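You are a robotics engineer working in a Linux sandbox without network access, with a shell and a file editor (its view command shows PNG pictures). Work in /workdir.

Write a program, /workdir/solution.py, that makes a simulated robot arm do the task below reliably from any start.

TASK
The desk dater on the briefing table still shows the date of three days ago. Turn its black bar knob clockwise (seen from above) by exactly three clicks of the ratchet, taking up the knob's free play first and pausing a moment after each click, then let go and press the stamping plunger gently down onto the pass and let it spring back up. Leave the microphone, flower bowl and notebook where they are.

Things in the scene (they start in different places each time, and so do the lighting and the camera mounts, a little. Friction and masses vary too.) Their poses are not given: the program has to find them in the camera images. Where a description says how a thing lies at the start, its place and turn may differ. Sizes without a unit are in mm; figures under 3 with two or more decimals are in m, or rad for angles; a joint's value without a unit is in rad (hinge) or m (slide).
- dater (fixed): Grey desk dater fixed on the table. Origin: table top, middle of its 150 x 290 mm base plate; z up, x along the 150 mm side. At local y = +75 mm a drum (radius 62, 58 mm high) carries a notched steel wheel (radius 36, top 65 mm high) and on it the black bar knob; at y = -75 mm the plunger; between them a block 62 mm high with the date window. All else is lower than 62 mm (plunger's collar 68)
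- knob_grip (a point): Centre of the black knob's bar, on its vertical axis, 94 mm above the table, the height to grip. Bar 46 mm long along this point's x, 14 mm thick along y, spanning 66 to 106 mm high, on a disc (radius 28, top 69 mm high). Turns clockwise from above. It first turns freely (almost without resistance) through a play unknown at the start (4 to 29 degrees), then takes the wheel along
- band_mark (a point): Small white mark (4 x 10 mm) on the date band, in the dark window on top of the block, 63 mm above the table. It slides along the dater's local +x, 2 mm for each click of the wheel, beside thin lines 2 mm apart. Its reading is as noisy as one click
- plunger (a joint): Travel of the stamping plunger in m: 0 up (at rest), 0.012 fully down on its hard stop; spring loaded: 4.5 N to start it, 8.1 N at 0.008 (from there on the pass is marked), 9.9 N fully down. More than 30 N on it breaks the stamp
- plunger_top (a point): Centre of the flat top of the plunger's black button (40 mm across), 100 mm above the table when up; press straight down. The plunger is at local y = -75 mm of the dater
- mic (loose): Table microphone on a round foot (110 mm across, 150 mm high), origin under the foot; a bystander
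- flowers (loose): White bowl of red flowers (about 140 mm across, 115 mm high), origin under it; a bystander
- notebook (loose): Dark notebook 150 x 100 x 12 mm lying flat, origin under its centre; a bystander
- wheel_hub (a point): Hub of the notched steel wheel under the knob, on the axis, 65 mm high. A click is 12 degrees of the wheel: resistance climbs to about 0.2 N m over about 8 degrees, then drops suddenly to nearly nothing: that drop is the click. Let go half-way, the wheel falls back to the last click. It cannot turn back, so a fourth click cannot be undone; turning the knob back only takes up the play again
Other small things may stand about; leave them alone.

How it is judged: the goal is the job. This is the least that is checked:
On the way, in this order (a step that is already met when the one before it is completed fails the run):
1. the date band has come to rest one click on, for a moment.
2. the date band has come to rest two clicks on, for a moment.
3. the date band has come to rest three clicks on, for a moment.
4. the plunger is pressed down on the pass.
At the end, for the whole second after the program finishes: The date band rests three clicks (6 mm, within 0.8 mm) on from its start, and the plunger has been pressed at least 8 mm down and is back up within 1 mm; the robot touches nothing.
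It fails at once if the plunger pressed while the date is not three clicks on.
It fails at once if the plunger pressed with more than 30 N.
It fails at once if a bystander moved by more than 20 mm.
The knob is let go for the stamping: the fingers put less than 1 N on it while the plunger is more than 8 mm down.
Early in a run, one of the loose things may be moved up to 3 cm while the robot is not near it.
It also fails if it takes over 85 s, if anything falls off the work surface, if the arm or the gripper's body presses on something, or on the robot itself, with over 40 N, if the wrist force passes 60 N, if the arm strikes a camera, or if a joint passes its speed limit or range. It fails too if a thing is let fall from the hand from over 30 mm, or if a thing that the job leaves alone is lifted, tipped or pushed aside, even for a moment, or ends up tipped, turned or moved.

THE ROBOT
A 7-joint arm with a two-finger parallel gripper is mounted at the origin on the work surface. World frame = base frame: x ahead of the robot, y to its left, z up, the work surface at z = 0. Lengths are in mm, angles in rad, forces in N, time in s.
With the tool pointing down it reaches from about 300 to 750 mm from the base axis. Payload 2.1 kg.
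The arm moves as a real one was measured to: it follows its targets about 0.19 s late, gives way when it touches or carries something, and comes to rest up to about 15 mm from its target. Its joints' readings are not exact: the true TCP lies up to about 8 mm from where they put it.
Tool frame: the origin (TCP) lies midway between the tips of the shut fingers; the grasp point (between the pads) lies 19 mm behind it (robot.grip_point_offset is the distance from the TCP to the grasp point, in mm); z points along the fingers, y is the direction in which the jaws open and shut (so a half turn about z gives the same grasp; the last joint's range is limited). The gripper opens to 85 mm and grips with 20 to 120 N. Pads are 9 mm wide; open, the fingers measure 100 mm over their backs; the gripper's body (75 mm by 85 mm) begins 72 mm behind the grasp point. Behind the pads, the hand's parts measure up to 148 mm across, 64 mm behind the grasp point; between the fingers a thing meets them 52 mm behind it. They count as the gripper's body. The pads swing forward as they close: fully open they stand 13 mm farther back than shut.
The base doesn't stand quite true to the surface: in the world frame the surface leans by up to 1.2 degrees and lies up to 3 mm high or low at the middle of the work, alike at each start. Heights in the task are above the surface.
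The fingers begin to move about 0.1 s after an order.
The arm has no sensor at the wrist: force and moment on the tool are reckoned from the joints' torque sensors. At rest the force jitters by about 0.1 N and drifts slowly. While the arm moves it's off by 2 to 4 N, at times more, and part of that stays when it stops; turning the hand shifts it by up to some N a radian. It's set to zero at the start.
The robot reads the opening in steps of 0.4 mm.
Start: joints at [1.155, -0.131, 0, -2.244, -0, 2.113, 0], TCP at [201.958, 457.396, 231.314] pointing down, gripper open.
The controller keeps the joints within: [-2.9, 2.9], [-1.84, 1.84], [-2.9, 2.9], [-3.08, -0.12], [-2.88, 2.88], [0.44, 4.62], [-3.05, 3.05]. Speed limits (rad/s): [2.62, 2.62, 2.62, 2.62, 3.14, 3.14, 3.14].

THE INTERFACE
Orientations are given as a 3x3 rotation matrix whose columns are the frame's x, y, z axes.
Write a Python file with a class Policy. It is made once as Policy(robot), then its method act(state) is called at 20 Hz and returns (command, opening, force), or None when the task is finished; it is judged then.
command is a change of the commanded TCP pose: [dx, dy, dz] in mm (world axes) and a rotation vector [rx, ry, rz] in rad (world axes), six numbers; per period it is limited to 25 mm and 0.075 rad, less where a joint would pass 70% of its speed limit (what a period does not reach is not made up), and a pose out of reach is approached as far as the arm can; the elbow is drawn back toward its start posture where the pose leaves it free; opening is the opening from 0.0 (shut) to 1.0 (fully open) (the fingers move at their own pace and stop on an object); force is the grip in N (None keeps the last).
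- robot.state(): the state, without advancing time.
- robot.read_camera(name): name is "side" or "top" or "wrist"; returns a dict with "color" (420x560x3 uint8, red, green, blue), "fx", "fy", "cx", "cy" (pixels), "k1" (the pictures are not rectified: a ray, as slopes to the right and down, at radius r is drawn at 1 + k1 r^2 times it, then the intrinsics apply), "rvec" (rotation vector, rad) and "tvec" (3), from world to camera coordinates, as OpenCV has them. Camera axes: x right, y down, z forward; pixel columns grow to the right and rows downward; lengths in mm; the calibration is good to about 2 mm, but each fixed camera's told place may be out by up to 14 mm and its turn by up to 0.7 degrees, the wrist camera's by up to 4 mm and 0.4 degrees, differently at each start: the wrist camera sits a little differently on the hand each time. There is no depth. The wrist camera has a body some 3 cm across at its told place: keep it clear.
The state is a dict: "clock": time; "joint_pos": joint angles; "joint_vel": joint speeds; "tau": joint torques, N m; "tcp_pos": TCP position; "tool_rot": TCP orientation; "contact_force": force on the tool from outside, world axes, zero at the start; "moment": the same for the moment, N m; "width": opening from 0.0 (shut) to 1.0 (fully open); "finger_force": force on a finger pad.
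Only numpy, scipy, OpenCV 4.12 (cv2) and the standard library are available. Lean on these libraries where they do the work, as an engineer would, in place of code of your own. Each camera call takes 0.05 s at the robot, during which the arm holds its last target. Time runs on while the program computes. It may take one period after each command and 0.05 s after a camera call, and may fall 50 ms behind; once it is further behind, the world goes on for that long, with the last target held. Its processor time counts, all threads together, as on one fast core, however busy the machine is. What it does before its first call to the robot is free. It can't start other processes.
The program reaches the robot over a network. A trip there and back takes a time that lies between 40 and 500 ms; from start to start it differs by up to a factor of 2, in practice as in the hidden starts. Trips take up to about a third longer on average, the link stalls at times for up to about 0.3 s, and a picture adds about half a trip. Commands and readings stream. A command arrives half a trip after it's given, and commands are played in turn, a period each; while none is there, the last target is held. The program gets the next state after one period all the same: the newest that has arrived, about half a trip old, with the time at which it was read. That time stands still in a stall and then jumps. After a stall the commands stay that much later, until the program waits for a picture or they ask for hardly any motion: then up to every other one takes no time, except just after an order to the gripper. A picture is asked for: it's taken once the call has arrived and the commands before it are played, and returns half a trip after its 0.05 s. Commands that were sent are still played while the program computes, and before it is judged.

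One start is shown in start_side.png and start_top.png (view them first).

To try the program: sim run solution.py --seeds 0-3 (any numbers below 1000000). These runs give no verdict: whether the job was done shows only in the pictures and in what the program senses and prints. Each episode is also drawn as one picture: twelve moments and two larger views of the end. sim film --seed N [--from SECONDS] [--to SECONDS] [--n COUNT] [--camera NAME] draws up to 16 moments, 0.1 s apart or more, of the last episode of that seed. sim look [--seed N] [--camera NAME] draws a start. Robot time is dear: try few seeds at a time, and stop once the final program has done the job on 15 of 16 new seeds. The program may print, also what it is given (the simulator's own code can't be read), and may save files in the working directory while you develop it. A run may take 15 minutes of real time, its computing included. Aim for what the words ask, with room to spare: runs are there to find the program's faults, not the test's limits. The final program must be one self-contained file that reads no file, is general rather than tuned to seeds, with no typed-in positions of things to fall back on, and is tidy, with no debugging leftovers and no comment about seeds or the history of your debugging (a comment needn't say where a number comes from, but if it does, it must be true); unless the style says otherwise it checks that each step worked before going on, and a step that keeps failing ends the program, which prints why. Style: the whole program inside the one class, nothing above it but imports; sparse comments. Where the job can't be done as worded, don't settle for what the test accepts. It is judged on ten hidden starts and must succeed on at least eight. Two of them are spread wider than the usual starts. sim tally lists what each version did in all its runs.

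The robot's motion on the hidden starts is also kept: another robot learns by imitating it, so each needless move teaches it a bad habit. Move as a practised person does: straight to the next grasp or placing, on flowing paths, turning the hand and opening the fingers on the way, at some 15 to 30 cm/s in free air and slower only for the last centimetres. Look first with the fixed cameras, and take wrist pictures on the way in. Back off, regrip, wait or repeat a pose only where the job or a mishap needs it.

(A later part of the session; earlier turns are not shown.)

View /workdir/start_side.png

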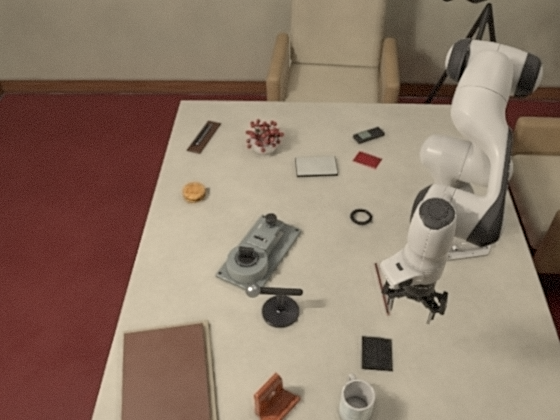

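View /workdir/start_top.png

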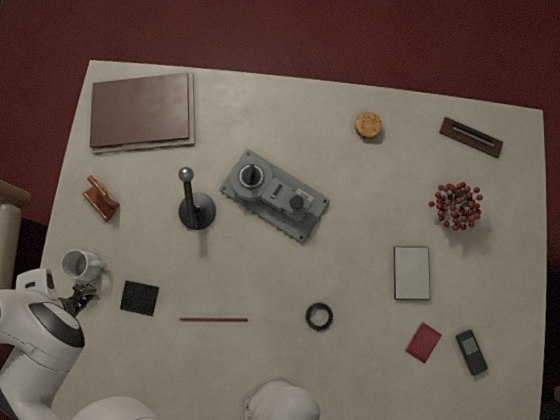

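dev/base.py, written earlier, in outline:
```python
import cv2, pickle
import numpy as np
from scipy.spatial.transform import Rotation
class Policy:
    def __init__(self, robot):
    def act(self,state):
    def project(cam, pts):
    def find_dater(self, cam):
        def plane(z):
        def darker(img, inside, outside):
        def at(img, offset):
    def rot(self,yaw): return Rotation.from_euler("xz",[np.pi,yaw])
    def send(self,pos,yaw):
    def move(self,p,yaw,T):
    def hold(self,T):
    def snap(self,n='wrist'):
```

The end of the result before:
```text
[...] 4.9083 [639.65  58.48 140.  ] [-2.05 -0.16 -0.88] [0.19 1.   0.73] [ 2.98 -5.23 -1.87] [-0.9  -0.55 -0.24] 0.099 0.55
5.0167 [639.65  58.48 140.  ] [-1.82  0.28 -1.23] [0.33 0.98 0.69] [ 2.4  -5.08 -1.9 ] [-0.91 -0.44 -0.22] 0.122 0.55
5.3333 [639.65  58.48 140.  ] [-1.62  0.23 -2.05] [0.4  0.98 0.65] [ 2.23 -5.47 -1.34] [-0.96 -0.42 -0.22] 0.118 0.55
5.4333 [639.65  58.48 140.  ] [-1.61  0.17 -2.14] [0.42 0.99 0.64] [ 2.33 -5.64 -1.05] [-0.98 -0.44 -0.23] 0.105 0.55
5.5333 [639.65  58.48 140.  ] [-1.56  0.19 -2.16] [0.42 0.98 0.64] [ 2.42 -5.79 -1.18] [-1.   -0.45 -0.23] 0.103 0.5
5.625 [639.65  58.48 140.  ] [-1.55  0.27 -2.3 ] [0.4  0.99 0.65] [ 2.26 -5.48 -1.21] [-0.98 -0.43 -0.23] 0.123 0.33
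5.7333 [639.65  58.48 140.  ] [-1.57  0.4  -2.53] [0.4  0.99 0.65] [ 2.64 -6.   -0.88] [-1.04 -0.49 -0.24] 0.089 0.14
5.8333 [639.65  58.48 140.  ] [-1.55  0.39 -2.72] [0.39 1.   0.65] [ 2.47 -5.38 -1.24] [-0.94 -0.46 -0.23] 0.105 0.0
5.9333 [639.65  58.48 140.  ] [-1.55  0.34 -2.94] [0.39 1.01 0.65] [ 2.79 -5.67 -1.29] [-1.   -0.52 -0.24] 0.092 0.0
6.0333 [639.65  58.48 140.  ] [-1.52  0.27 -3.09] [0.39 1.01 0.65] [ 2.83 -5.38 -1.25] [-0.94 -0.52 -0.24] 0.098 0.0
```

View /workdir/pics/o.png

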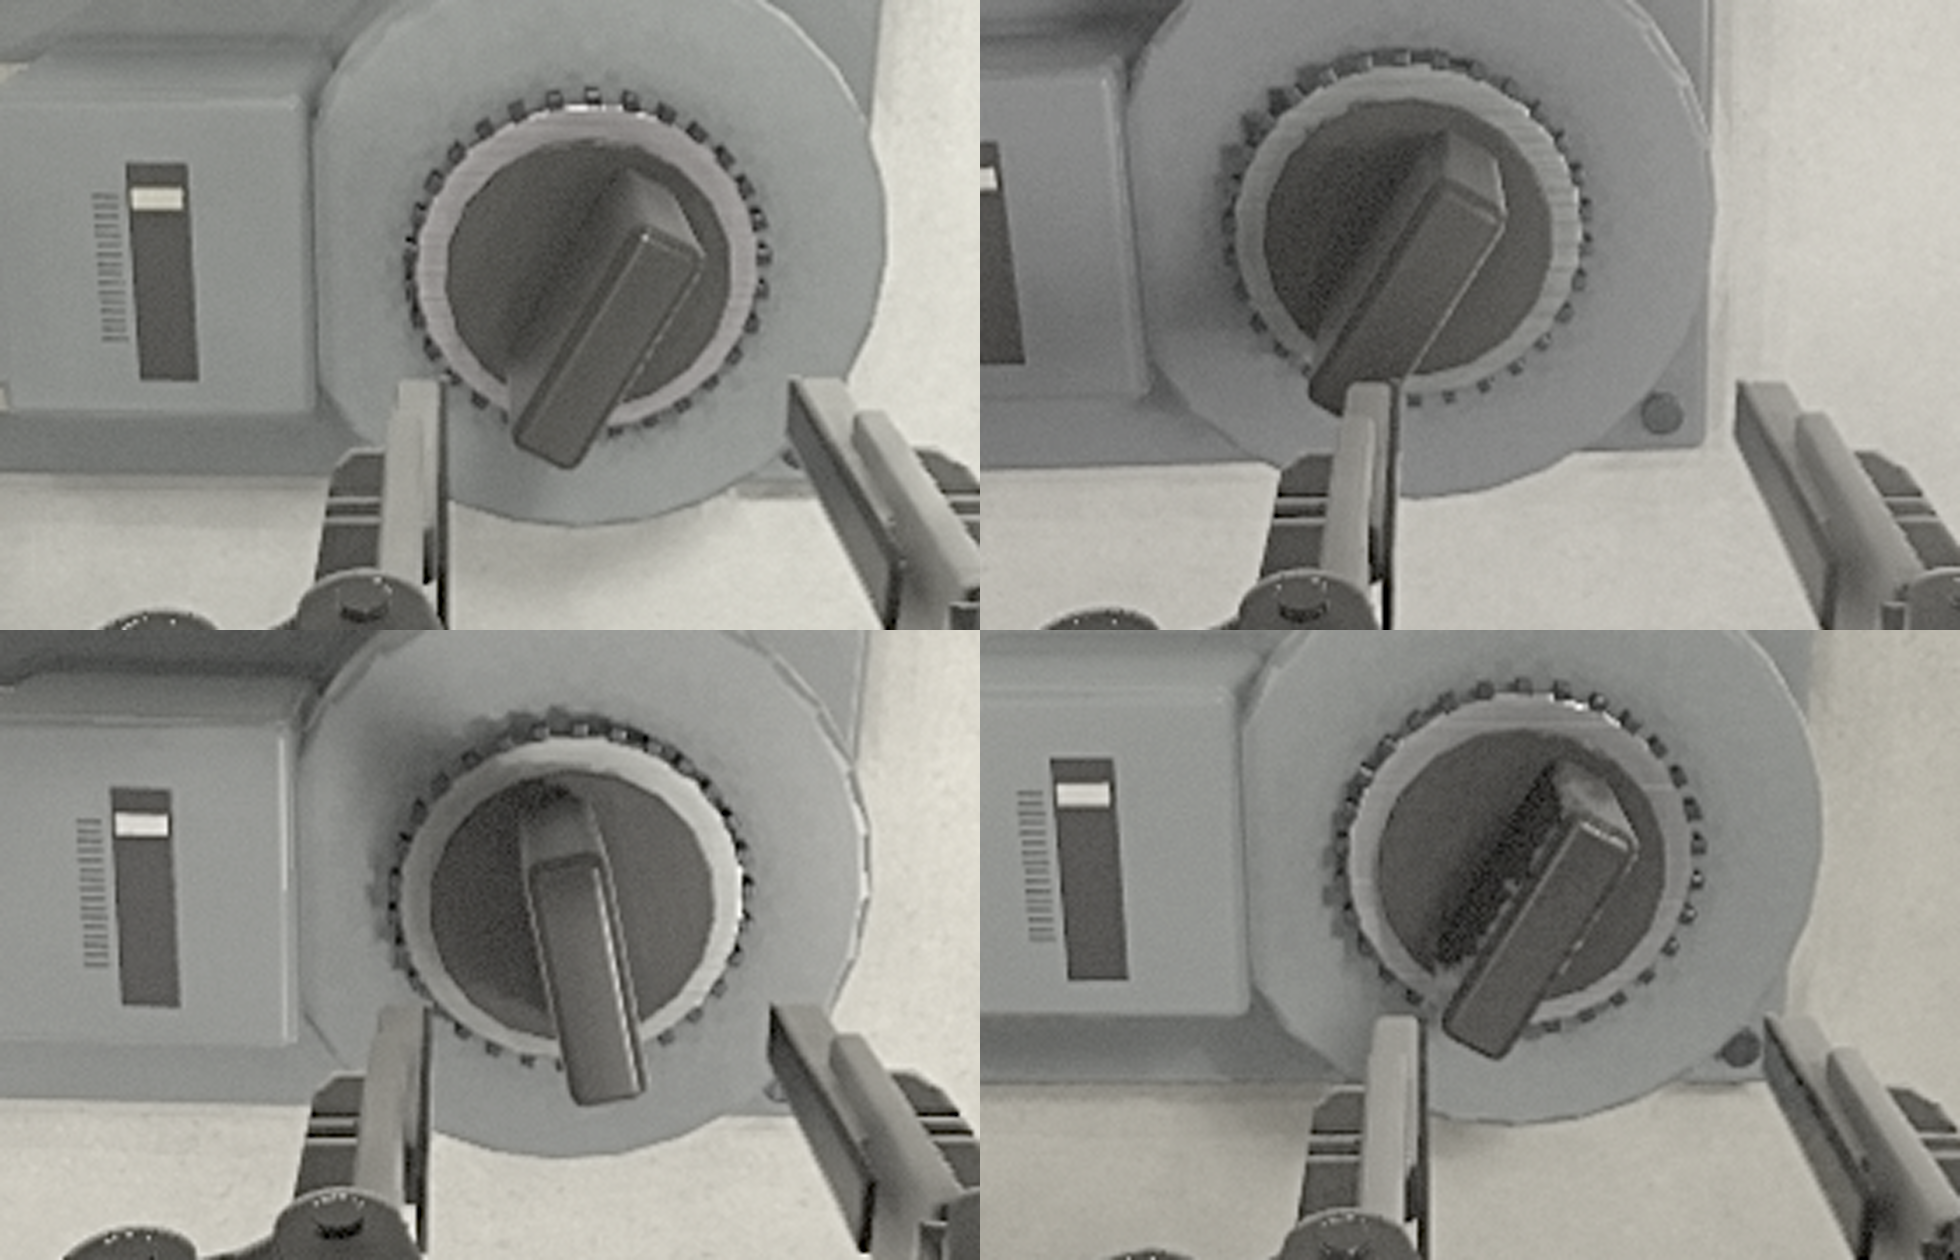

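```bash
cd /workdir; cat > dev/v4.py <<'E'
import pickle,glob,cv2,numpy as np,sys
sys.path.insert(0,'dev')
from base import *
rows=[]
L=[]
for f in sorted(glob.glob('data/h_*')):
    log,pics=pickle.load(open(f,'rb')); L.append((pics[2][1]['color'],pics[1][1],pics[1][2]))
for i in (2,3,4,5):
    d=pickle.load(open(f'data/s{i}.pkl','rb'));L.append((d['wrist']['color'],d['wrist'],d['st']))
for im,c,s in L:
    im=cv2.resize(im[255:385,170:490,::-1],None,fx=3,fy=3,interpolation=cv2.INTER_CUBIC)
    for sy in(-1,1):
        for P in ([-4.5,42.5,-13],[4.5,42.5,-13],[-4.5,42.5,-50],[4.5,42.5,-50],[-4.5,50,-13]):
            u=Policy.project(c,s['tcp_pos']+s['tool_rot']@(np.array(P)*[1,sy,1]))
            cv2.circle(im,tuple(np.round((u-[170,255]+.5)*3-.5).astype(int)),2,(0,0,255),-1)
    rows.append(im)
cv2.imwrite('pics/o.png',np.hstack([np.vstack(rows[:4]),np.vstack(rows[4:])]))
E
python3 dev/v4.py
```

View /workdir/pics/o.png

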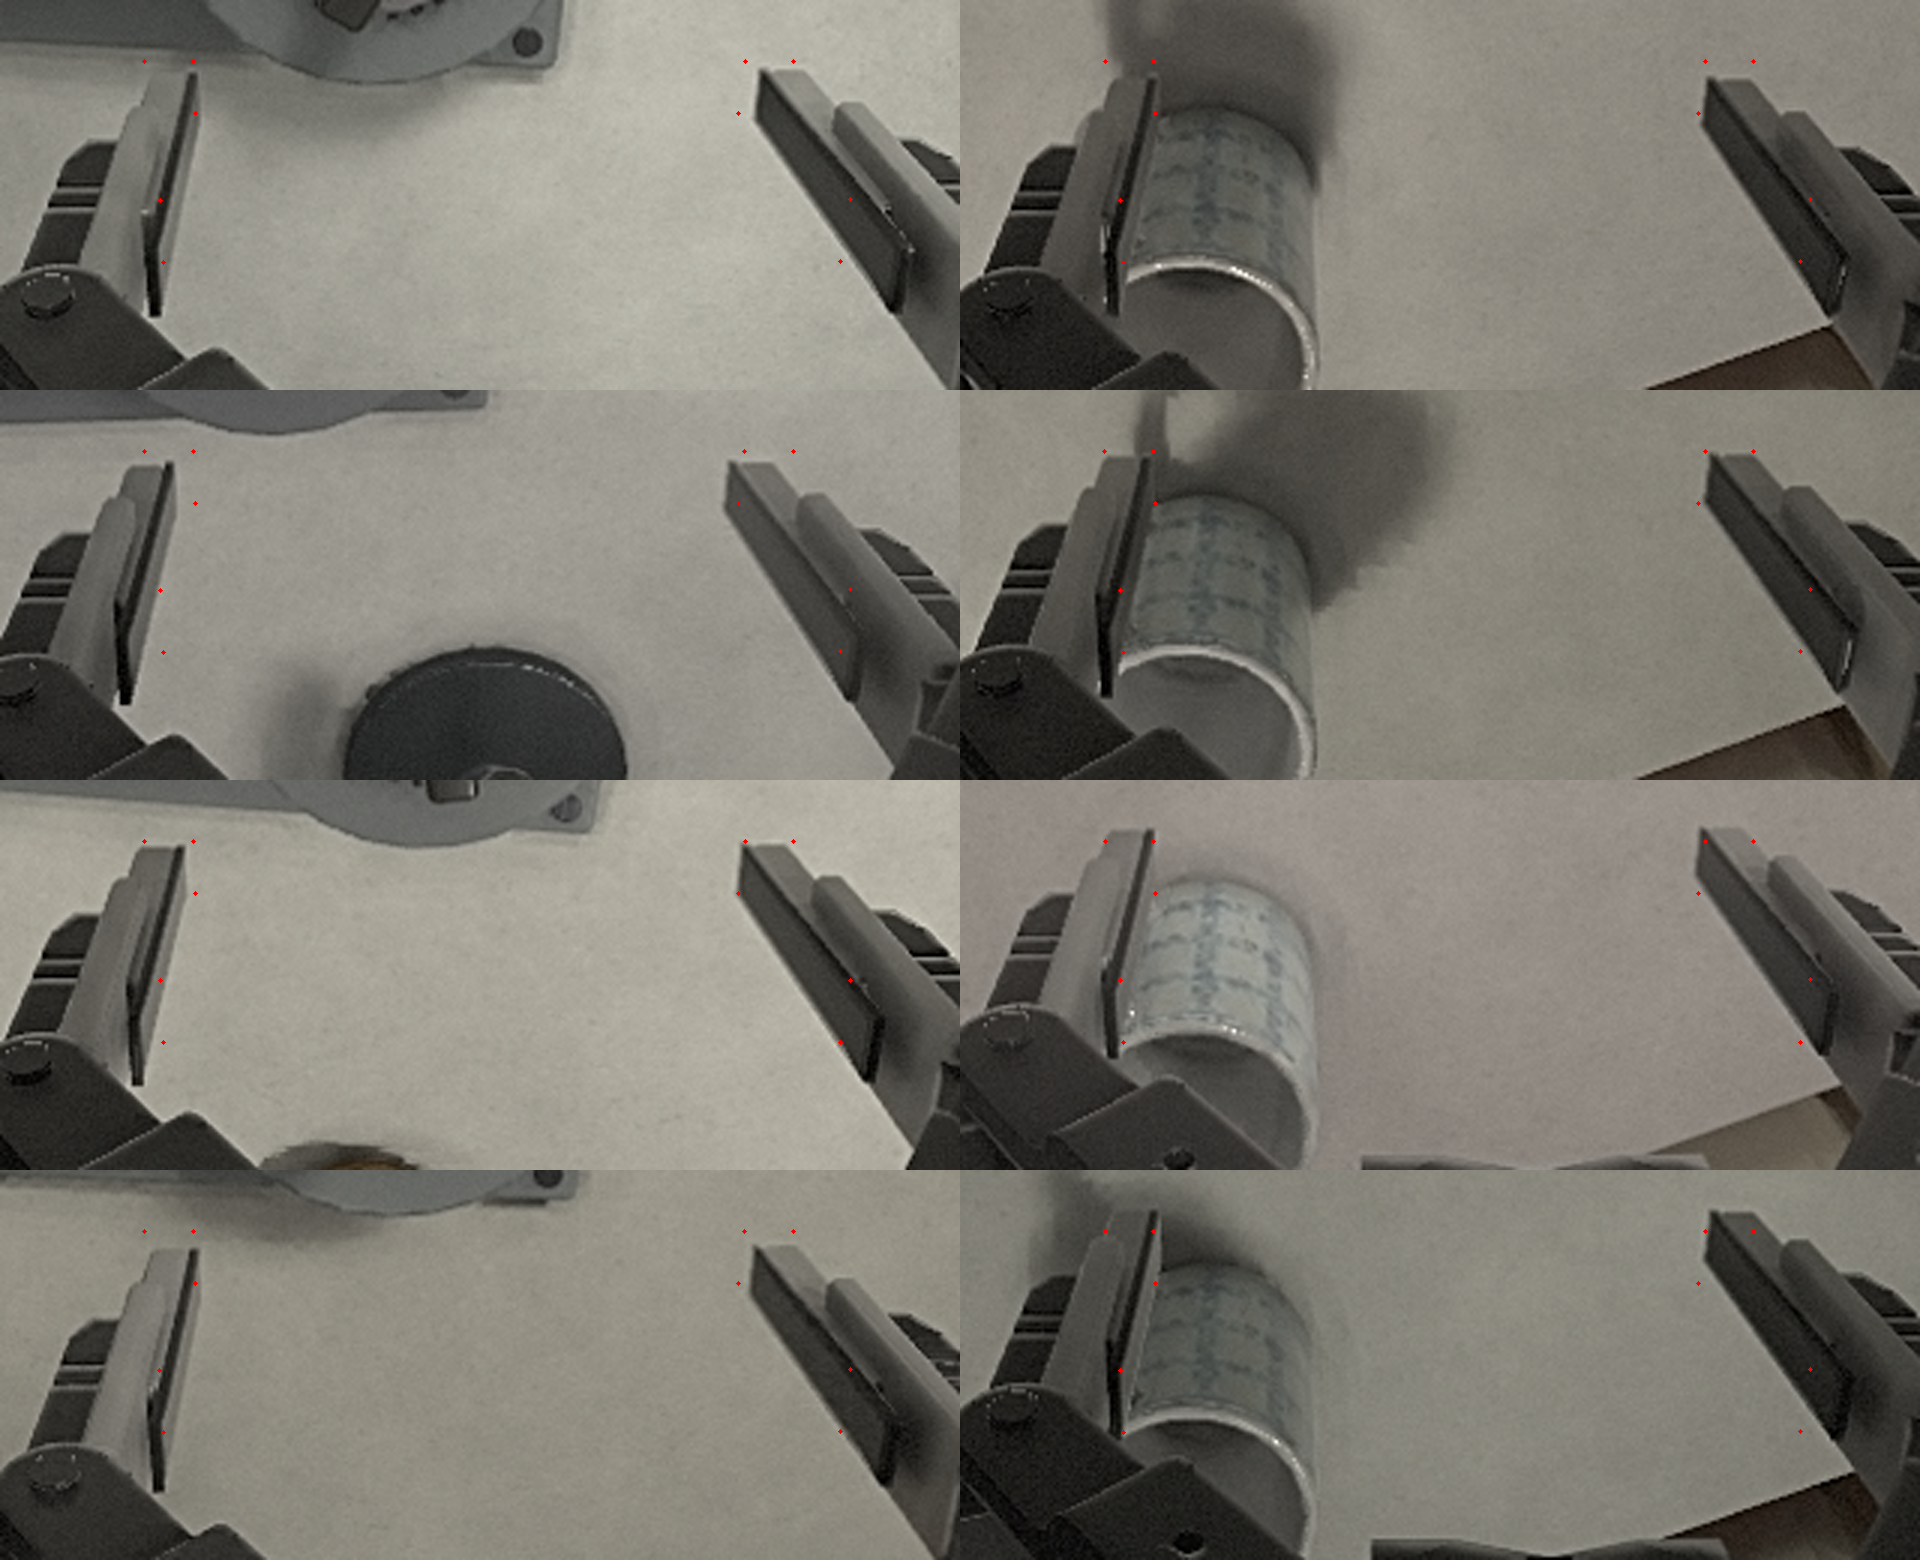

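```bash
cd /workdir; cat > dev/vision.txt <<'E'
    # ---- vision ----

    @staticmethod
    def project(cam, points):
        q = points @ Rotation.from_rotvec(cam["rvec"]).as_matrix().T + cam["tvec"]
        ray = q[..., :2] / q[..., 2:]
        ray = ray * (1 + cam["k1"] * (ray ** 2).sum(-1, keepdims=True))
        return ray * [cam["fx"], cam["fy"]] + [cam["cx"], cam["cy"]]

    @staticmethod
    def place(pose, points):
        """Points of a frame (position, rotation vector) in its parent frame."""
        return np.asarray(points) @ Rotation.from_rotvec(pose[3:]).as_matrix().T + pose[:3]

    @staticmethod
    def shade(cam, blur):
        grey = cam["color"].mean(2, dtype=np.float32)
        return np.log(cv2.GaussianBlur(grey, (0, 0), blur) + 10)

    @staticmethod
    def sample(image, pixels):
        return cv2.remap(image, pixels.astype(np.float32), None, cv2.INTER_LINEAR,
                         borderMode=cv2.BORDER_REPLICATE)

    def search_dater(self, cam, centre, span, cell, yaws):
        """Rough pose: a dark plate carrying two black discs at their heights."""
        xs, ys = (np.arange(c - s, c + s, cell) for c, s in zip(centre, span))
        gx, gy = np.meshgrid(xs, ys, indexing="ij")
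        image = self.shade(cam, 0.8)
        r = np.hypot(*np.mgrid[-17:18, -17:18]) * cell

        def plane(z):
            return self.sample(image, self.project(cam, np.dstack([gx, gy, 0 * gx + z])))

        def dark_spot(z, radius, ring_from, ring_to):
            spot, ring = r < radius, (r > ring_from) & (r < ring_to)
            return cv2.filter2D(plane(z), -1, ring / ring.sum() - spot / spot.sum())

        def at(layer, offset):
            i, j = np.rint(offset / cell).astype(int) + pad
            return layer[i:i + len(xs), j:j + len(ys)]

        pad = int(180 / cell)
        knob = np.pad(dark_spot(75, 25, 31, 50), pad)
        button = np.pad(dark_spot(98, 18, 23, 34), pad)
        plate = np.pad(cv2.GaussianBlur(plane(8), (0, 0), 0.8), pad, mode="edge")
        best = (0,)
        for yaw in yaws:
            ex, ey = np.array([np.cos(yaw), np.sin(yaw)]), np.array([-np.sin(yaw), np.cos(yaw)])
            cues = [at(knob, 75 * ey), at(button, -75 * ey)]
            for out, along, dist, half in ((ex, ey, 75, 130), (-ex, ey, 75, 130),
                                           (ey, ex, 145, 60), (-ey, ex, 145, 60)):
                rim = dist * out + np.linspace(-half, half, 5)[:, None] * along
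                cues.append(sum(at(plate, p + 7 * out) - at(plate, p - 7 * out) for p in rim) / 5)
            score = np.prod(np.clip(cues, 0.01, 0.8), 0)
            i, j = np.unravel_index(score.argmax(), score.shape)
            best = max(best, (score[i, j] ** (1 / len(cues)), xs[i], ys[j], yaw))
        return np.array([best[1], best[2], 0, 0, 0, best[3]]), best[0]

    @staticmethod
    def line(start, end, bright, count):
        """Edge samples: point, tangent, direction of the brighter side."""
        points = np.linspace(start, end, count)
        tangent = (points[-1] - points[0]) / np.linalg.norm(points[-1] - points[0])
        return np.stack(np.broadcast_arrays(points, tangent, bright), 1)

    @staticmethod
    def circle(centre, radius, count):
        a = np.linspace(0, 2 * np.pi, count, endpoint=False)
        out = np.c_[np.cos(a), np.sin(a), 0 * a]
        return np.stack([centre + radius * out, np.cross([0, 0, 1], out), out], 1)

    def fit_edges(self, cam, edges, pose, spread, reach):
        """Pose that lays model edges on the picture's, and the share of them that match."""
        image = self.shade(cam, 0.7)

        def draw(p):
            at, ahead, bright = (self.project(cam, self.place(p, edges[:, 0] + d))
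                                 for d in (0, edges[:, 1], edges[:, 2]))
            normal = (ahead - at)[:, ::-1] * [1, -1]
            normal *= np.sign((normal * (bright - at)).sum(1, keepdims=True))
            return at, normal / np.linalg.norm(normal, axis=1, keepdims=True)

        def slope(pixels, normal):
            step = 0.7 * normal[:, None]
            return self.sample(image, pixels + step) - self.sample(image, pixels - step)

        at, normal = draw(pose)
        shifts = np.mgrid[-reach:reach + 1, -reach:reach + 1].reshape(2, -1).T
        at = at + shifts[np.tanh(6 * slope(at[:, None] + shifts, normal)).sum(0).argmax()]
        fit = pose
        for width in (5, 3, 2):
            steps = np.arange(-width, width + 0.1, 0.2)
            profile = slope(at[:, None] + steps[:, None] * normal[:, None], normal)
            seen = at + steps[profile.argmax(1), None] * normal
            strong = profile.max(1) > 0.06

            def errors(p):
                miss = ((self.project(cam, self.place(p, edges[:, 0])) - seen) * normal).sum(1)
                return np.r_[miss[strong], np.tile((p - pose) / spread, 25) / 5]

            found = least_squares(errors, fit, x_scale=spread, loss="soft_l1", f_scale=0.4,
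                                  ftol=1e-3, max_nfev=12)
            fit = found.x
            at, normal = draw(fit)
        return fit, (np.abs(found.fun[:strong.sum()]) < 1).sum() / len(edges)

    def fit_dater(self, cam, pose):
        eye = -Rotation.from_rotvec(cam["rvec"]).inv().apply(cam["tvec"])
        eye = Rotation.from_rotvec(pose[3:]).inv().apply(eye - pose[:3])
        button = self.circle(self.BUTTON, 20, 48)
        edges = [self.circle([0, 75, 68], 28, 60),
                 button[((button[:, 0] - eye) * button[:, 2]).sum(1) > 0]]
        (wx, wy), (_, y, z) = self.WINDOW_HALF, self.WINDOW
        for s in (-1, 1):
            # The plate's outline is its lower edge on the sides that face the camera.
            zx, zy = (0 if s * eye[0] > 75 else self.PLATE_TOP), (0 if s * eye[1] > 145 else self.PLATE_TOP)
            edges += [self.line([75 * s, -135, zx], [75 * s, 135, zx], [s, 0, 0], 30),
                      self.line([-68, 145 * s, zy], [68, 145 * s, zy], [0, s, 0], 18),
                      self.line([wx * s, y - 3, z], [wx * s, y + 3, z], [s, 0, 0], 4),
                      self.line([-8, y + wy * s, z], [20, y + wy * s, z], [0, s, 0], 10)]
        return self.fit_edges(cam, np.vstack(edges), pose, np.array([20, 20, 10, .01, .01, .1]), 10)

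    def fit_fingers(self, cam, state):
        """Where the wrist camera sees the TCP, relative to where it is told, in tool axes."""
        edges = []
        for s in (-1, 1):
            y = 42.5 * s
            edges += [self.line([4.5, y, -15], [4.5, y, -52], [1, 0, 0], 16),
                      self.line([-4.5, y + s, -15], [-4.5, y + s, -52], [0, s, 0], 16),
                      self.line([-3, y, -13], [3, y, -13], [0, -s, 0], 6),
                      self.line([-4.5, y + s, -13], [-4.5, y + 5.5 * s, -13], [0, 0, 1], 12)]
        pose = np.r_[state["tcp_pos"], Rotation.from_matrix(state["tool_rot"]).as_rotvec()]
        fit, share = self.fit_edges(cam, np.vstack(edges), pose, np.array([3, 3, 3, .002, .002, .002]), 14)
        return state["tool_rot"].T @ (fit - pose)[:3], share

    def bar_angle(self, cam, pose):
        """The bar's turn on the dater, from the outline of its top face."""
        image = self.shade(cam, 0.6)
        angles = np.radians(np.arange(-90, 90, 1.0))
        along, across = np.meshgrid(np.arange(-21, 22, 1.5), np.arange(-10, 10.1, 0.5), indexing="ij")
        c, s = np.cos(angles)[:, None, None], np.sin(angles)[:, None, None]
        top = np.stack(np.broadcast_arrays(c * along - s * across, 75 + s * along + c * across, 105), -1)
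        pixels = self.project(cam, self.place(pose, top)).reshape(len(angles), -1, 2)
        patch = self.sample(image, pixels).reshape(top.shape[:3])
        slope = np.abs(np.tanh(20 * np.gradient(patch, axis=2)).mean(1))
        sides = [slope[:, np.abs(across[0] - y) <= 1.5].mean(1) for y in (-6.5, 6.5)]
        score = np.sqrt(sides[0] * sides[1])
        best = angles[score.argmax()]
        return best, score.max() / score[np.abs(np.sin(angles - best)) > 0.3].max()

    def read_mark(self, cam, pose):
        """The white mark's distance from the middle of its window, or None if it is unclear."""
        xs = np.arange(-28, 28, 0.1)
        strip = np.stack(np.broadcast_arrays(xs[:, None], np.arange(-3, 4), 0), -1) + self.WINDOW
        image = np.exp(self.shade(cam, 0.7))
        profile = self.sample(image, self.project(cam, self.place(pose, strip))).mean(1)
        slope = gaussian_filter1d(profile, 4, order=1) / np.median(profile)

        def edge(sign, low, high):
            strength = sign * slope * ((xs > low) & (xs < high))
            return xs[strength.argmax()] if strength.max() > 0.01 else np.nan

        half = self.WINDOW_HALF[0]
        first, last = edge(-1, -half - 3, -half + 3), edge(1, half - 3, half + 3)
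        rise, fall = edge(1, first + 1, last - 3), edge(-1, first + 3, last - 1)
        if abs(last - first - 2 * half) < 2 and abs(fall - rise - 4) < 1.5:
            return (rise + fall - first - last) / 2
        return None
E
cat > dev/t2.py <<'E'
import pickle,glob,cv2,numpy as np,time
from scipy.spatial.transform import Rotation
from scipy.optimize import least_squares
from scipy.ndimage import gaussian_filter1d
np.set_printoptions(precision=2,suppress=True,linewidth=200);cv2.setNumThreads(1)
exec("class P:\n    BUTTON=np.array([0,-75,100.]);WINDOW=np.array([0,-12,63.]);WINDOW_HALF=(22,6);PLATE_TOP=10\n"+open('dev/vision.txt').read())
p=P();ims=[]
for i in range(8):
    d=pickle.load(open(f'data/s{i}.pkl','rb'));t=time.process_time()
    print(p.search_dater(d['top'],(525,0),(375,560),4,np.radians(np.arange(-180,180,4))),time.process_time()-t,p.fit_fingers(d['wrist'],d['st']),time.process_time()-t)
for f in sorted(glob.glob('data/h_*')):
    log,pics=pickle.load(open(f,'rb'));print(f)
    r,_=p.search_dater(pics[0][1],(525,0),(375,560),4,np.radians(np.arange(-180,180,4)))
    print(p.fit_fingers(pics[1][1],pics[1][2]),p.fit_fingers(dict(pics[1][1],color=pics[2][1]['color']),pics[1][2]))
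    row=[]
    for n,c,s in pics[2:5]:
        t=time.process_time()
        q,sc=p.search_dater(c,r[:2],(210,210),3,r[5]+np.radians(np.arange(-8,9,1)))
        g,sh=p.fit_dater(c,q);b=p.bar_angle(c,g)
        print(q[:2],round(sc,2),g[:3],np.degrees(g[3:]),round(sh,2),p.place(g,[0,75,94]),np.degrees(b[0]).round(),round(b[1],2),p.read_mark(c,g),round(time.process_time()-t,2))
        X,Y=np.meshgrid(np.arange(-40,40,.25),np.arange(-40,120,.25),indexing='ij')
        im=p.sample(c['color'],p.project(c,p.place(g,np.dstack([X,Y,X*0+63]))))[...,::-1].copy()
        im[::40,::8]=(0,0,255);im[::8,::40]=(0,0,255);row.append(im)
    ims.append(np.hstack(row))
cv2.imwrite('pics/o.png',np.vstack(ims))
E
OMP_NUM_THREADS=1 python3 dev/t2.py
```

View /workdir/pics/o.png

```text
(array([614.  , -12.  ,   0.  ,   0.  ,   0.  ,  -0.35]), np.float32(0.35972738)) 0.11728219000000001 (array([ 0.6 , -0.4 , -4.15]), np.float64(0.49)) 0.13393231
(array([534.  , 220.  ,   0.  ,   0.  ,   0.  ,   0.98]), np.float32(0.4546707)) 0.10900014000000002 (array([ 0.72,  3.04, -2.82]), np.float64(0.83)) 0.12468242000000007
(array([634.  ,  24.  ,   0.  ,   0.  ,   0.  ,  -0.42]), np.float32(0.41815364)) 0.10672870000000001 (array([ 2.01, -0.02, -2.27]), np.float64(0.58)) 0.12398263999999992
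(array([ 462.  , -108.  ,    0.  ,    0.  ,    0.  ,    0.28]), np.float32(0.41685167)) 0.11261277999999997 (array([-0.99,  0.2 , -3.45]), np.float64(0.67)) 0.12971202999999998
(array([622.  , -80.  ,   0.  ,   0.  ,   0.  ,  -0.56]), np.float32(0.37507367)) 0.11051147000000006 (array([-1.95,  0.61,  0.31]), np.float64(0.46)) 0.12510563000000008
(array([666.  , -48.  ,   0.  ,   0.  ,   0.  ,  -0.28]), np.float32(0.48127547)) 0.11117447999999996 (array([-3.97, -0.08, -1.44]), np.float64(0.55)) 0.12620339999999997
(array([478.  , -36.  ,   0.  ,   0.  ,   0.  ,   0.07]), np.float32(0.3461327)) 0.1100820800000002 (array([-1.38, -0.43, -5.94]), np.float64(0.5)) 0.12460095000000004
(array([586.  , -32.  ,   0.  ,   0.  ,   0.  ,  -0.84]), np.float32(0.3931093)) 0.11366038999999994 (array([-0.69,  1.23, -3.02]), np.float64(0.77)) 0.13020860999999995
data/h_478_-36.pkl
(array([-0.79, -0.8 , -5.02]), np.float64(0.6)) (array([-0.82, -0.86, -4.55]), np.float64(0.52))
[490. -39.] 0.45 [486.92 -37.02   2.06] [-0.29 -0.9   3.46] 0.59 [480.91  38.28  95.62] -28.0 5.29 None 0.07
[487. -39.] 0.45 [487.13 -37.55   1.74] [-0.76 -1.11  3.12] 0.6 [481.2   38.53  94.67] -27.0 4.45 -15.600000000000222 0.06
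[487. -36.] 0.45 [487.   -36.12   0.92] [-0.92 -1.11  3.14] 0.46 [481.04  40.21  93.65] -27.0 4.3 None 0.06
data/h_534_220.pkl
(array([ 0.78,  3.01, -2.75]), np.float64(0.87)) (array([ 0.81,  2.96, -2.64]), np.float64(0.77))
[567. 202.] 0.4 [560.43 202.5    2.63] [ 0.28 -0.87 57.61] 0.68 [496.11 241.63  96.4 ] -33.0 4.33 None 0.06
[567. 202.] 0.41 [560.43 202.42   2.69] [ 0.18 -0.93 57.61] 0.7 [495.95 241.64  96.32] -33.0 4.38 None 0.06
[564. 202.] 0.35 [559.26 203.62   3.24] [ 0.26 -1.09 57.64] 0.54 [494.61 242.58  96.85] -33.0 2.65 None 0.06
data/h_590_-32.pkl
(array([-0.67,  1.24, -2.98]), np.float64(0.77)) (array([-0.79,  1.33, -3.24]), np.float64(0.72))
[595. -38.] 0.39 [595.68 -38.1    1.51] [ -0.83  -0.34 -49.4 ] 0.39 [652.69  12.12  94.73] 15.0 2.48 -15.150000000000215 0.06
[592. -38.] 0.43 [595.29 -38.24   0.49] [ -0.68  -0.23 -49.21] 0.4 [652.19  11.9   93.82] 14.0 2.6 -15.200000000000216 0.06
[592. -38.] 0.46 [596.22 -38.17  -0.99] [ -0.34  -0.7  -48.48] 0.47 [651.59  12.5   92.97] 13.0 3.88 None 0.06
data/h_614_-12.pkl
(array([ 0.58, -0.42, -4.21]), np.float64(0.49)) (array([ 0.71, -0.52, -3.78]), np.float64(0.43))
[614. -21.] 0.38 [614.83 -18.99   0.53] [ -0.88  -1.17 -19.8 ] 0.47 [638.62  53.31  93.63] -30.0 3.17 None 0.06
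[614. -21.] 0.38 [614.78 -18.9   -0.09] [ -0.55  -1.17 -19.78] 0.48 [638.44  52.89  93.44] -29.0 4.33 -15.850000000000225 0.06
[614. -18.] 0.39 [613.43 -17.23   0.65] [ -0.72  -0.19 -19.31] 0.42 [638.12  54.75  93.76] -29.0 2.94 None 0.06
```

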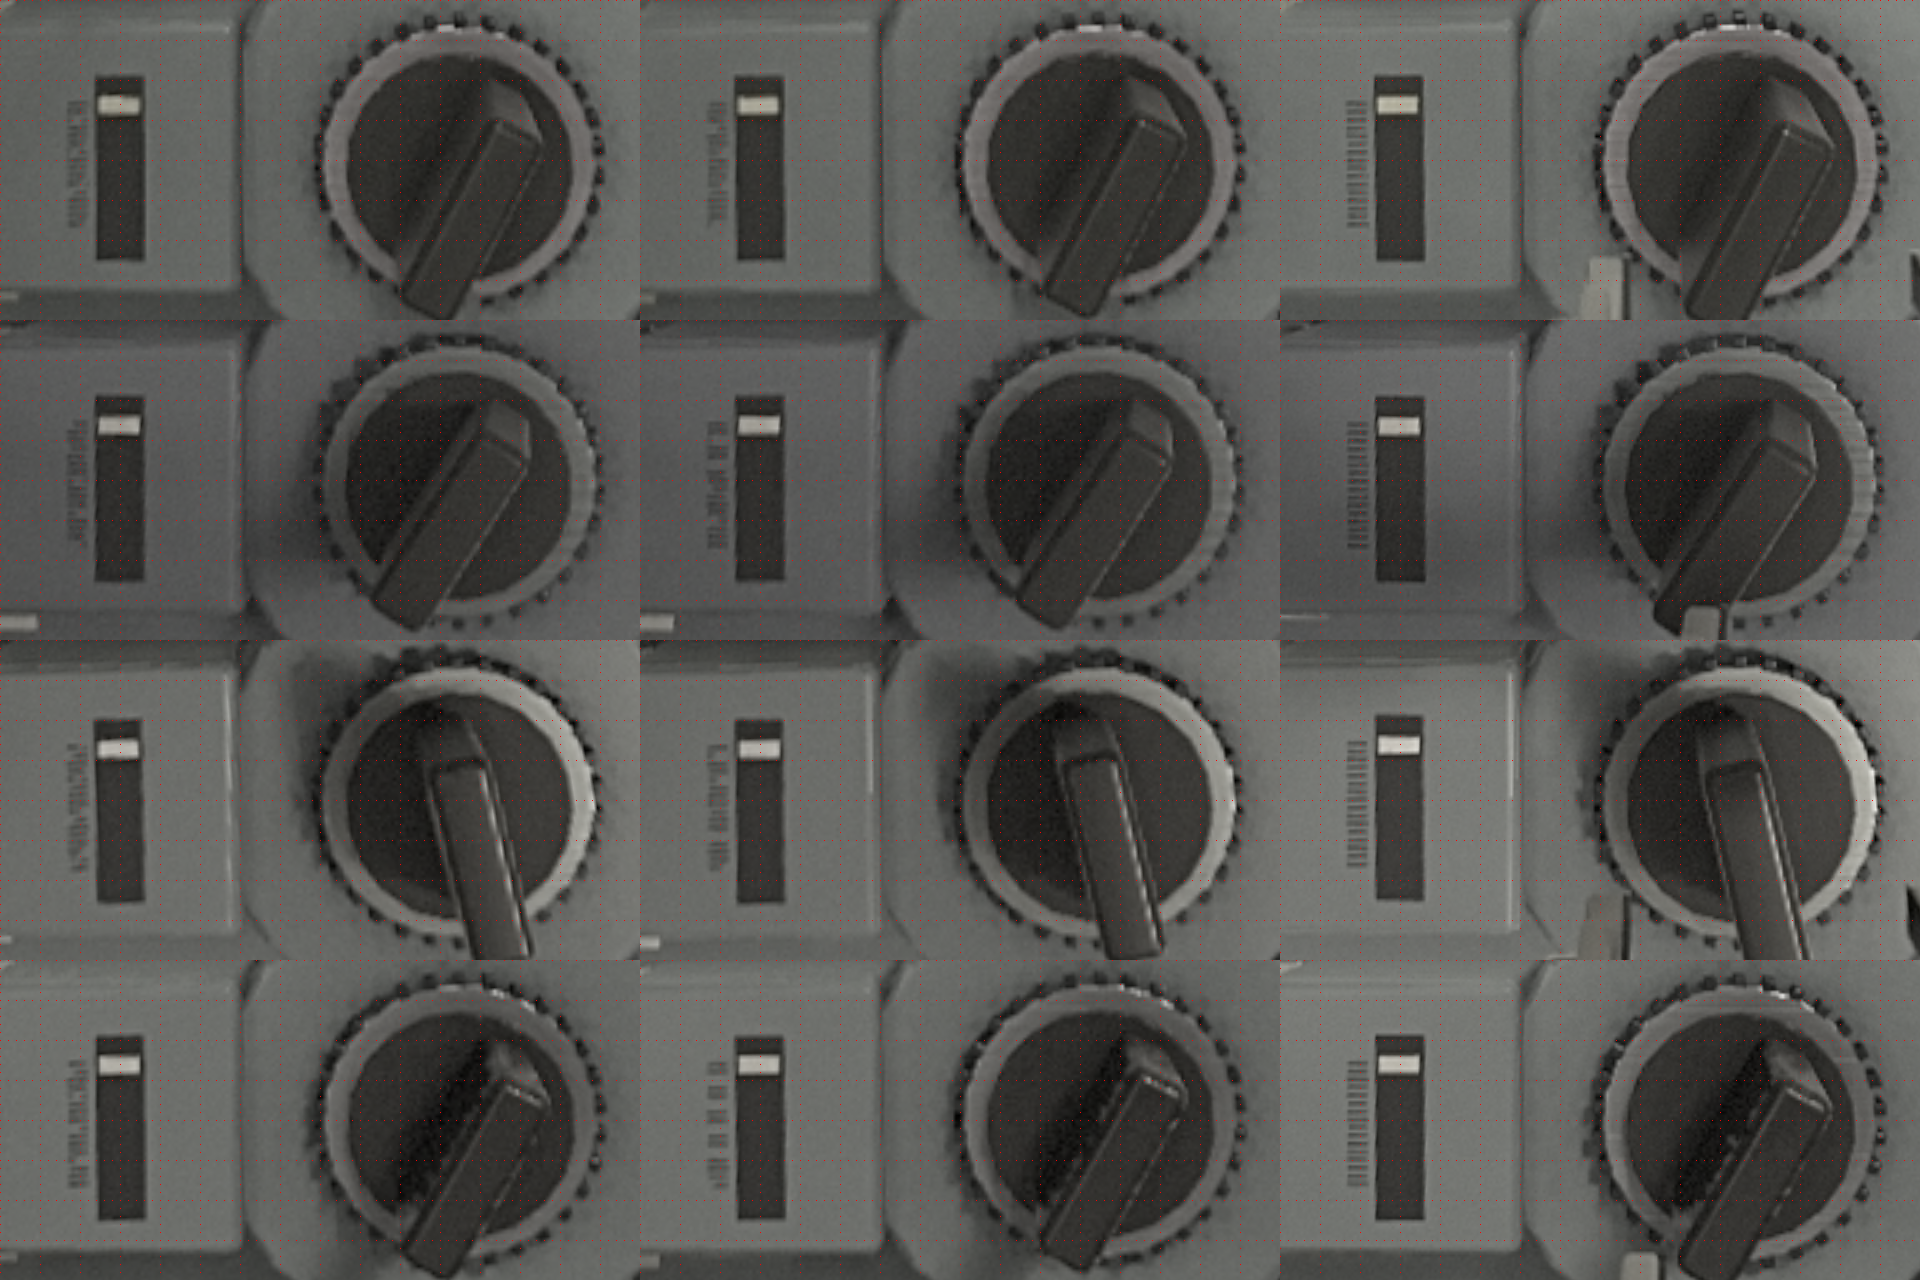

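```bash
cd /workdir; python3 - <<'E'
s=open('dev/vision.txt').read()
s=s.replace("(_, y, z) = self.WINDOW_HALF","(x, y, z) = self.WINDOW_HALF").replace("[wx * s, y","[x + wx * s, y")
open('dev/vision.txt','w').write(s)
E
cat > dev/t3.py <<'E'
import pickle,glob,cv2,numpy as np,time
from scipy.spatial.transform import Rotation
from scipy.optimize import least_squares
from scipy.ndimage import gaussian_filter1d
np.set_printoptions(precision=2,suppress=True,linewidth=200);cv2.setNumThreads(1)
src=open('dev/vision.txt').read().replace("        return fit, (np.abs","        self.res=np.where(strong,((seen-at)*normal).sum(1),np.nan)\n        return fit, (np.abs")
exec("class P:\n    BUTTON=np.array([0,-75,100.]);WINDOW=np.array([2,-10,63.]);WINDOW_HALF=(23,6);PLATE_TOP=10\n"+src)
p=P();ims=[]
for i in range(8):
    d=pickle.load(open(f'data/s{i}.pkl','rb'))
    print(p.fit_fingers(d['wrist'],d['st']),np.array([np.nanmedian(x) for x in np.split(p.res,np.cumsum([16,16,6,12]*2)[:-1])]))
for top in (6,10,14):
  P.PLATE_TOP=top;print(top)
  for f in sorted(glob.glob('data/h_*')):
    log,pics=pickle.load(open(f,'rb'))
    r,_=p.search_dater(pics[0][1],(525,0),(375,560),4,np.radians(np.arange(-180,180,4)))
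    for n,c,s in pics[2:5:2]:
        q,sc=p.search_dater(c,r[:2],(210,210),3,r[5]+np.radians(np.arange(-8,9,1)))
        g,sh=p.fit_dater(c,q);b=p.bar_angle(c,g)
        print(np.degrees(g[3:]),round(sh,2),p.place(g,[0,75,94]),np.round(p.read_mark(c,g) or 0,2),np.array([np.nanmedian(x) for x in np.split(p.res,np.cumsum([60,len(p.res)-184]+[30,18,4,10]*2)[:-1])]))
E
OMP_NUM_THREADS=1 python3 -W ignore dev/t3.py
```

```text
(array([ 0.6 , -0.4 , -4.15]), np.float64(0.49)) [-1.04 -0.56  0.56  0.1  -1.96 -1.83 -0.27 -0.2 ]
(array([ 0.72,  3.04, -2.82]), np.float64(0.83)) [-0.92 -0.46  0.43  0.36 -0.17 -0.31 -1.87 -0.63]
(array([ 2.01, -0.02, -2.27]), np.float64(0.58)) [-1.17 -0.71  0.22  0.01 -2.31 -0.83 -0.89  0.24]
(array([-0.99,  0.2 , -3.45]), np.float64(0.67)) [-1.52 -0.69  0.4   0.21  0.05 -0.34 -1.38 -0.09]
(array([-1.95,  0.61,  0.31]), np.float64(0.46)) [-1.28 -0.71  0.29  0.38 -2.11 -1.28 -0.32 -0.23]
(array([-3.97, -0.08, -1.44]), np.float64(0.55)) [-1.2  -0.69  0.12 -0.17 -2.06 -1.93 -0.36  0.23]
(array([-1.38, -0.43, -5.94]), np.float64(0.5)) [-1.17 -0.65  0.18  0.52 -1.78 -1.63 -0.31 -0.46]
(array([-0.69,  1.23, -3.02]), np.float64(0.77)) [-1.28 -0.81  0.04  0.24 -0.04 -0.07 -0.2  -0.12]
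6
[ 0.46 -2.03  3.24] 0.6 [480.64  37.7   96.41] -15.65 [-0.49 -0.29  0.76 -0.13 -0.26 -0.23  0.58  0.24 -0.37  0.33]
[-0.09  0.52  2.82] 0.51 [481.36  39.45  95.27] -16.1 [ 0.01 -0.69  0.21  0.43 -1.12 -0.12 -0.49  1.07  1.64  0.21]
[ 0.51 -1.11 57.61] 0.72 [495.79 241.23  97.64] -15.85 [-0.39 -0.65  0.45  0.99 -0.09 -0.09  1.8  -0.04  0.2   0.2 ]
[ 0.72 -1.1  57.64] 0.62 [494.52 242.07  98.24] -15.65 [-0.44 -0.59  0.4    nan -0.33 -0.27  1.87 -0.06  0.32  0.5 ]
[  1.23   0.62 -48.88] 0.56 [651.89  10.78  95.04] -15.9 [-0.24 -0.54  0.9   3.68 -0.96 -0.33  3.54  0.27  1.4  -0.08]
[  1.8    1.51 -48.64] 0.59 [651.28  11.27  94.42] -16.05 [-0.21 -0.4   0.43  1.67 -0.81 -0.18  2.78  0.11  1.99  0.04]
[ -0.02  -2.86 -19.49] 0.59 [637.8   52.62  94.17] -15.6 [-0.22  0.13 -0.93  0.58  0.42 -0.1   0.05  0.41 -0.72  0.13]
[  0.29  -0.24 -19.27] 0.62 [637.73  53.85  94.83] -15.85 [-0.37 -0.32 -0.    2.53  0.15 -0.08  1.88  0.98  0.21  0.31]
10
[-0.36 -1.21  3.23] 0.73 [480.88  38.15  95.54] -15.7 [-0.36 -0.86  0.51  1.16 -0.35 -0.23  0.21  0.68 -0.11  0.33]
[-0.67 -1.16  3.02] 0.6 [480.75  39.86  94.49] -15.9 [-0.09 -0.9   0.83  1.57 -0.36 -0.06  0.46  1.3   0.47  0.25]
[ 0.18 -1.04 57.58] 0.82 [495.99 241.48  96.76] -15.85 [-0.29 -0.59  0.31  2.08 -0.06  0.    0.47 -0.01  0.19  0.1 ]
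[ 0.33 -1.19 57.63] 0.72 [494.57 242.33  97.29] -15.7 [-0.33 -0.92  0.42  0.47 -0.22 -0.24  0.82 -0.05  0.41  0.42]
[ -0.63  -0.46 -49.38] 0.53 [652.08  11.95  95.28] -15.6 [-0.33 -0.78  1.76  1.27 -1.32 -0.58  1.06  0.7   0.73  0.08]
[  0.2    0.28 -48.  ] 0.55 [651.12  12.73  94.69] -15.7 [-0.14 -1.74  2.36  0.62  0.65 -0.41  0.77  0.54 -0.54  0.05]
[ -0.83  -1.22 -19.82] 0.61 [638.36  53.2   93.87] -15.7 [-0.33 -0.56  0.79  1.04 -0.29 -0.23  0.43  1.25 -0.04  0.22]
[ -0.43  -0.39 -19.32] 0.58 [637.82  54.4   94.26] -15.8 [-0.21 -0.88  0.43  1.98  0.06  0.02  1.36  0.8  -0.05  0.18]
14
[-0.17 -0.31  3.37] 0.85 [481.75  37.74  94.34] -15.9 [-0.12 -0.44 -0.    0.24 -0.02 -0.21 -0.11  0.04  0.22  0.39]
[-0.14 -0.32  3.5 ] 0.76 [480.93  39.31  94.4 ] -16.0 [ 0.1  -0.46 -0.09  0.11 -0.1   0.04 -0.29 -0.58  0.64  0.18]
[-0.38 -0.69 57.53] 0.88 [496.34 241.94  95.59] -15.95 [-0.15 -0.33 -0.2   0.47  0.18  0.02 -0.22  0.21  0.41  0.17]
[-0.25 -0.67 57.61] 0.76 [495.13 242.96  95.82] -15.85 [ 0.   -0.71 -0.    1.32  0.09  0.1  -0.02  0.03  0.71  0.19]
[ -0.04   0.25 -49.06] 0.64 [652.33  11.21  93.65] -15.8 [-0.22 -0.61  1.8   1.13 -0.96 -0.35  0.62  0.16  1.03 -0.04]
[  0.35  -0.21 -48.41] 0.71 [651.15  11.89  93.02] -15.8 [-0.16 -0.42 -0.05  0.1   0.02 -0.14 -0.15  0.06  0.4  -0.02]
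[ -0.4   -0.32 -19.65] 0.7 [638.78  52.77  93.5 ] -15.85 [-0.19 -0.29  0.1   0.25  0.   -0.23  0.05  0.14  0.24  0.14]
[ -0.29  -0.03 -19.43] 0.79 [638.25  53.95  93.48] -15.95 [-0.05 -0.27  0.16  0.13  0.12  0.01  0.08 -0.33  0.33  0.19]
```

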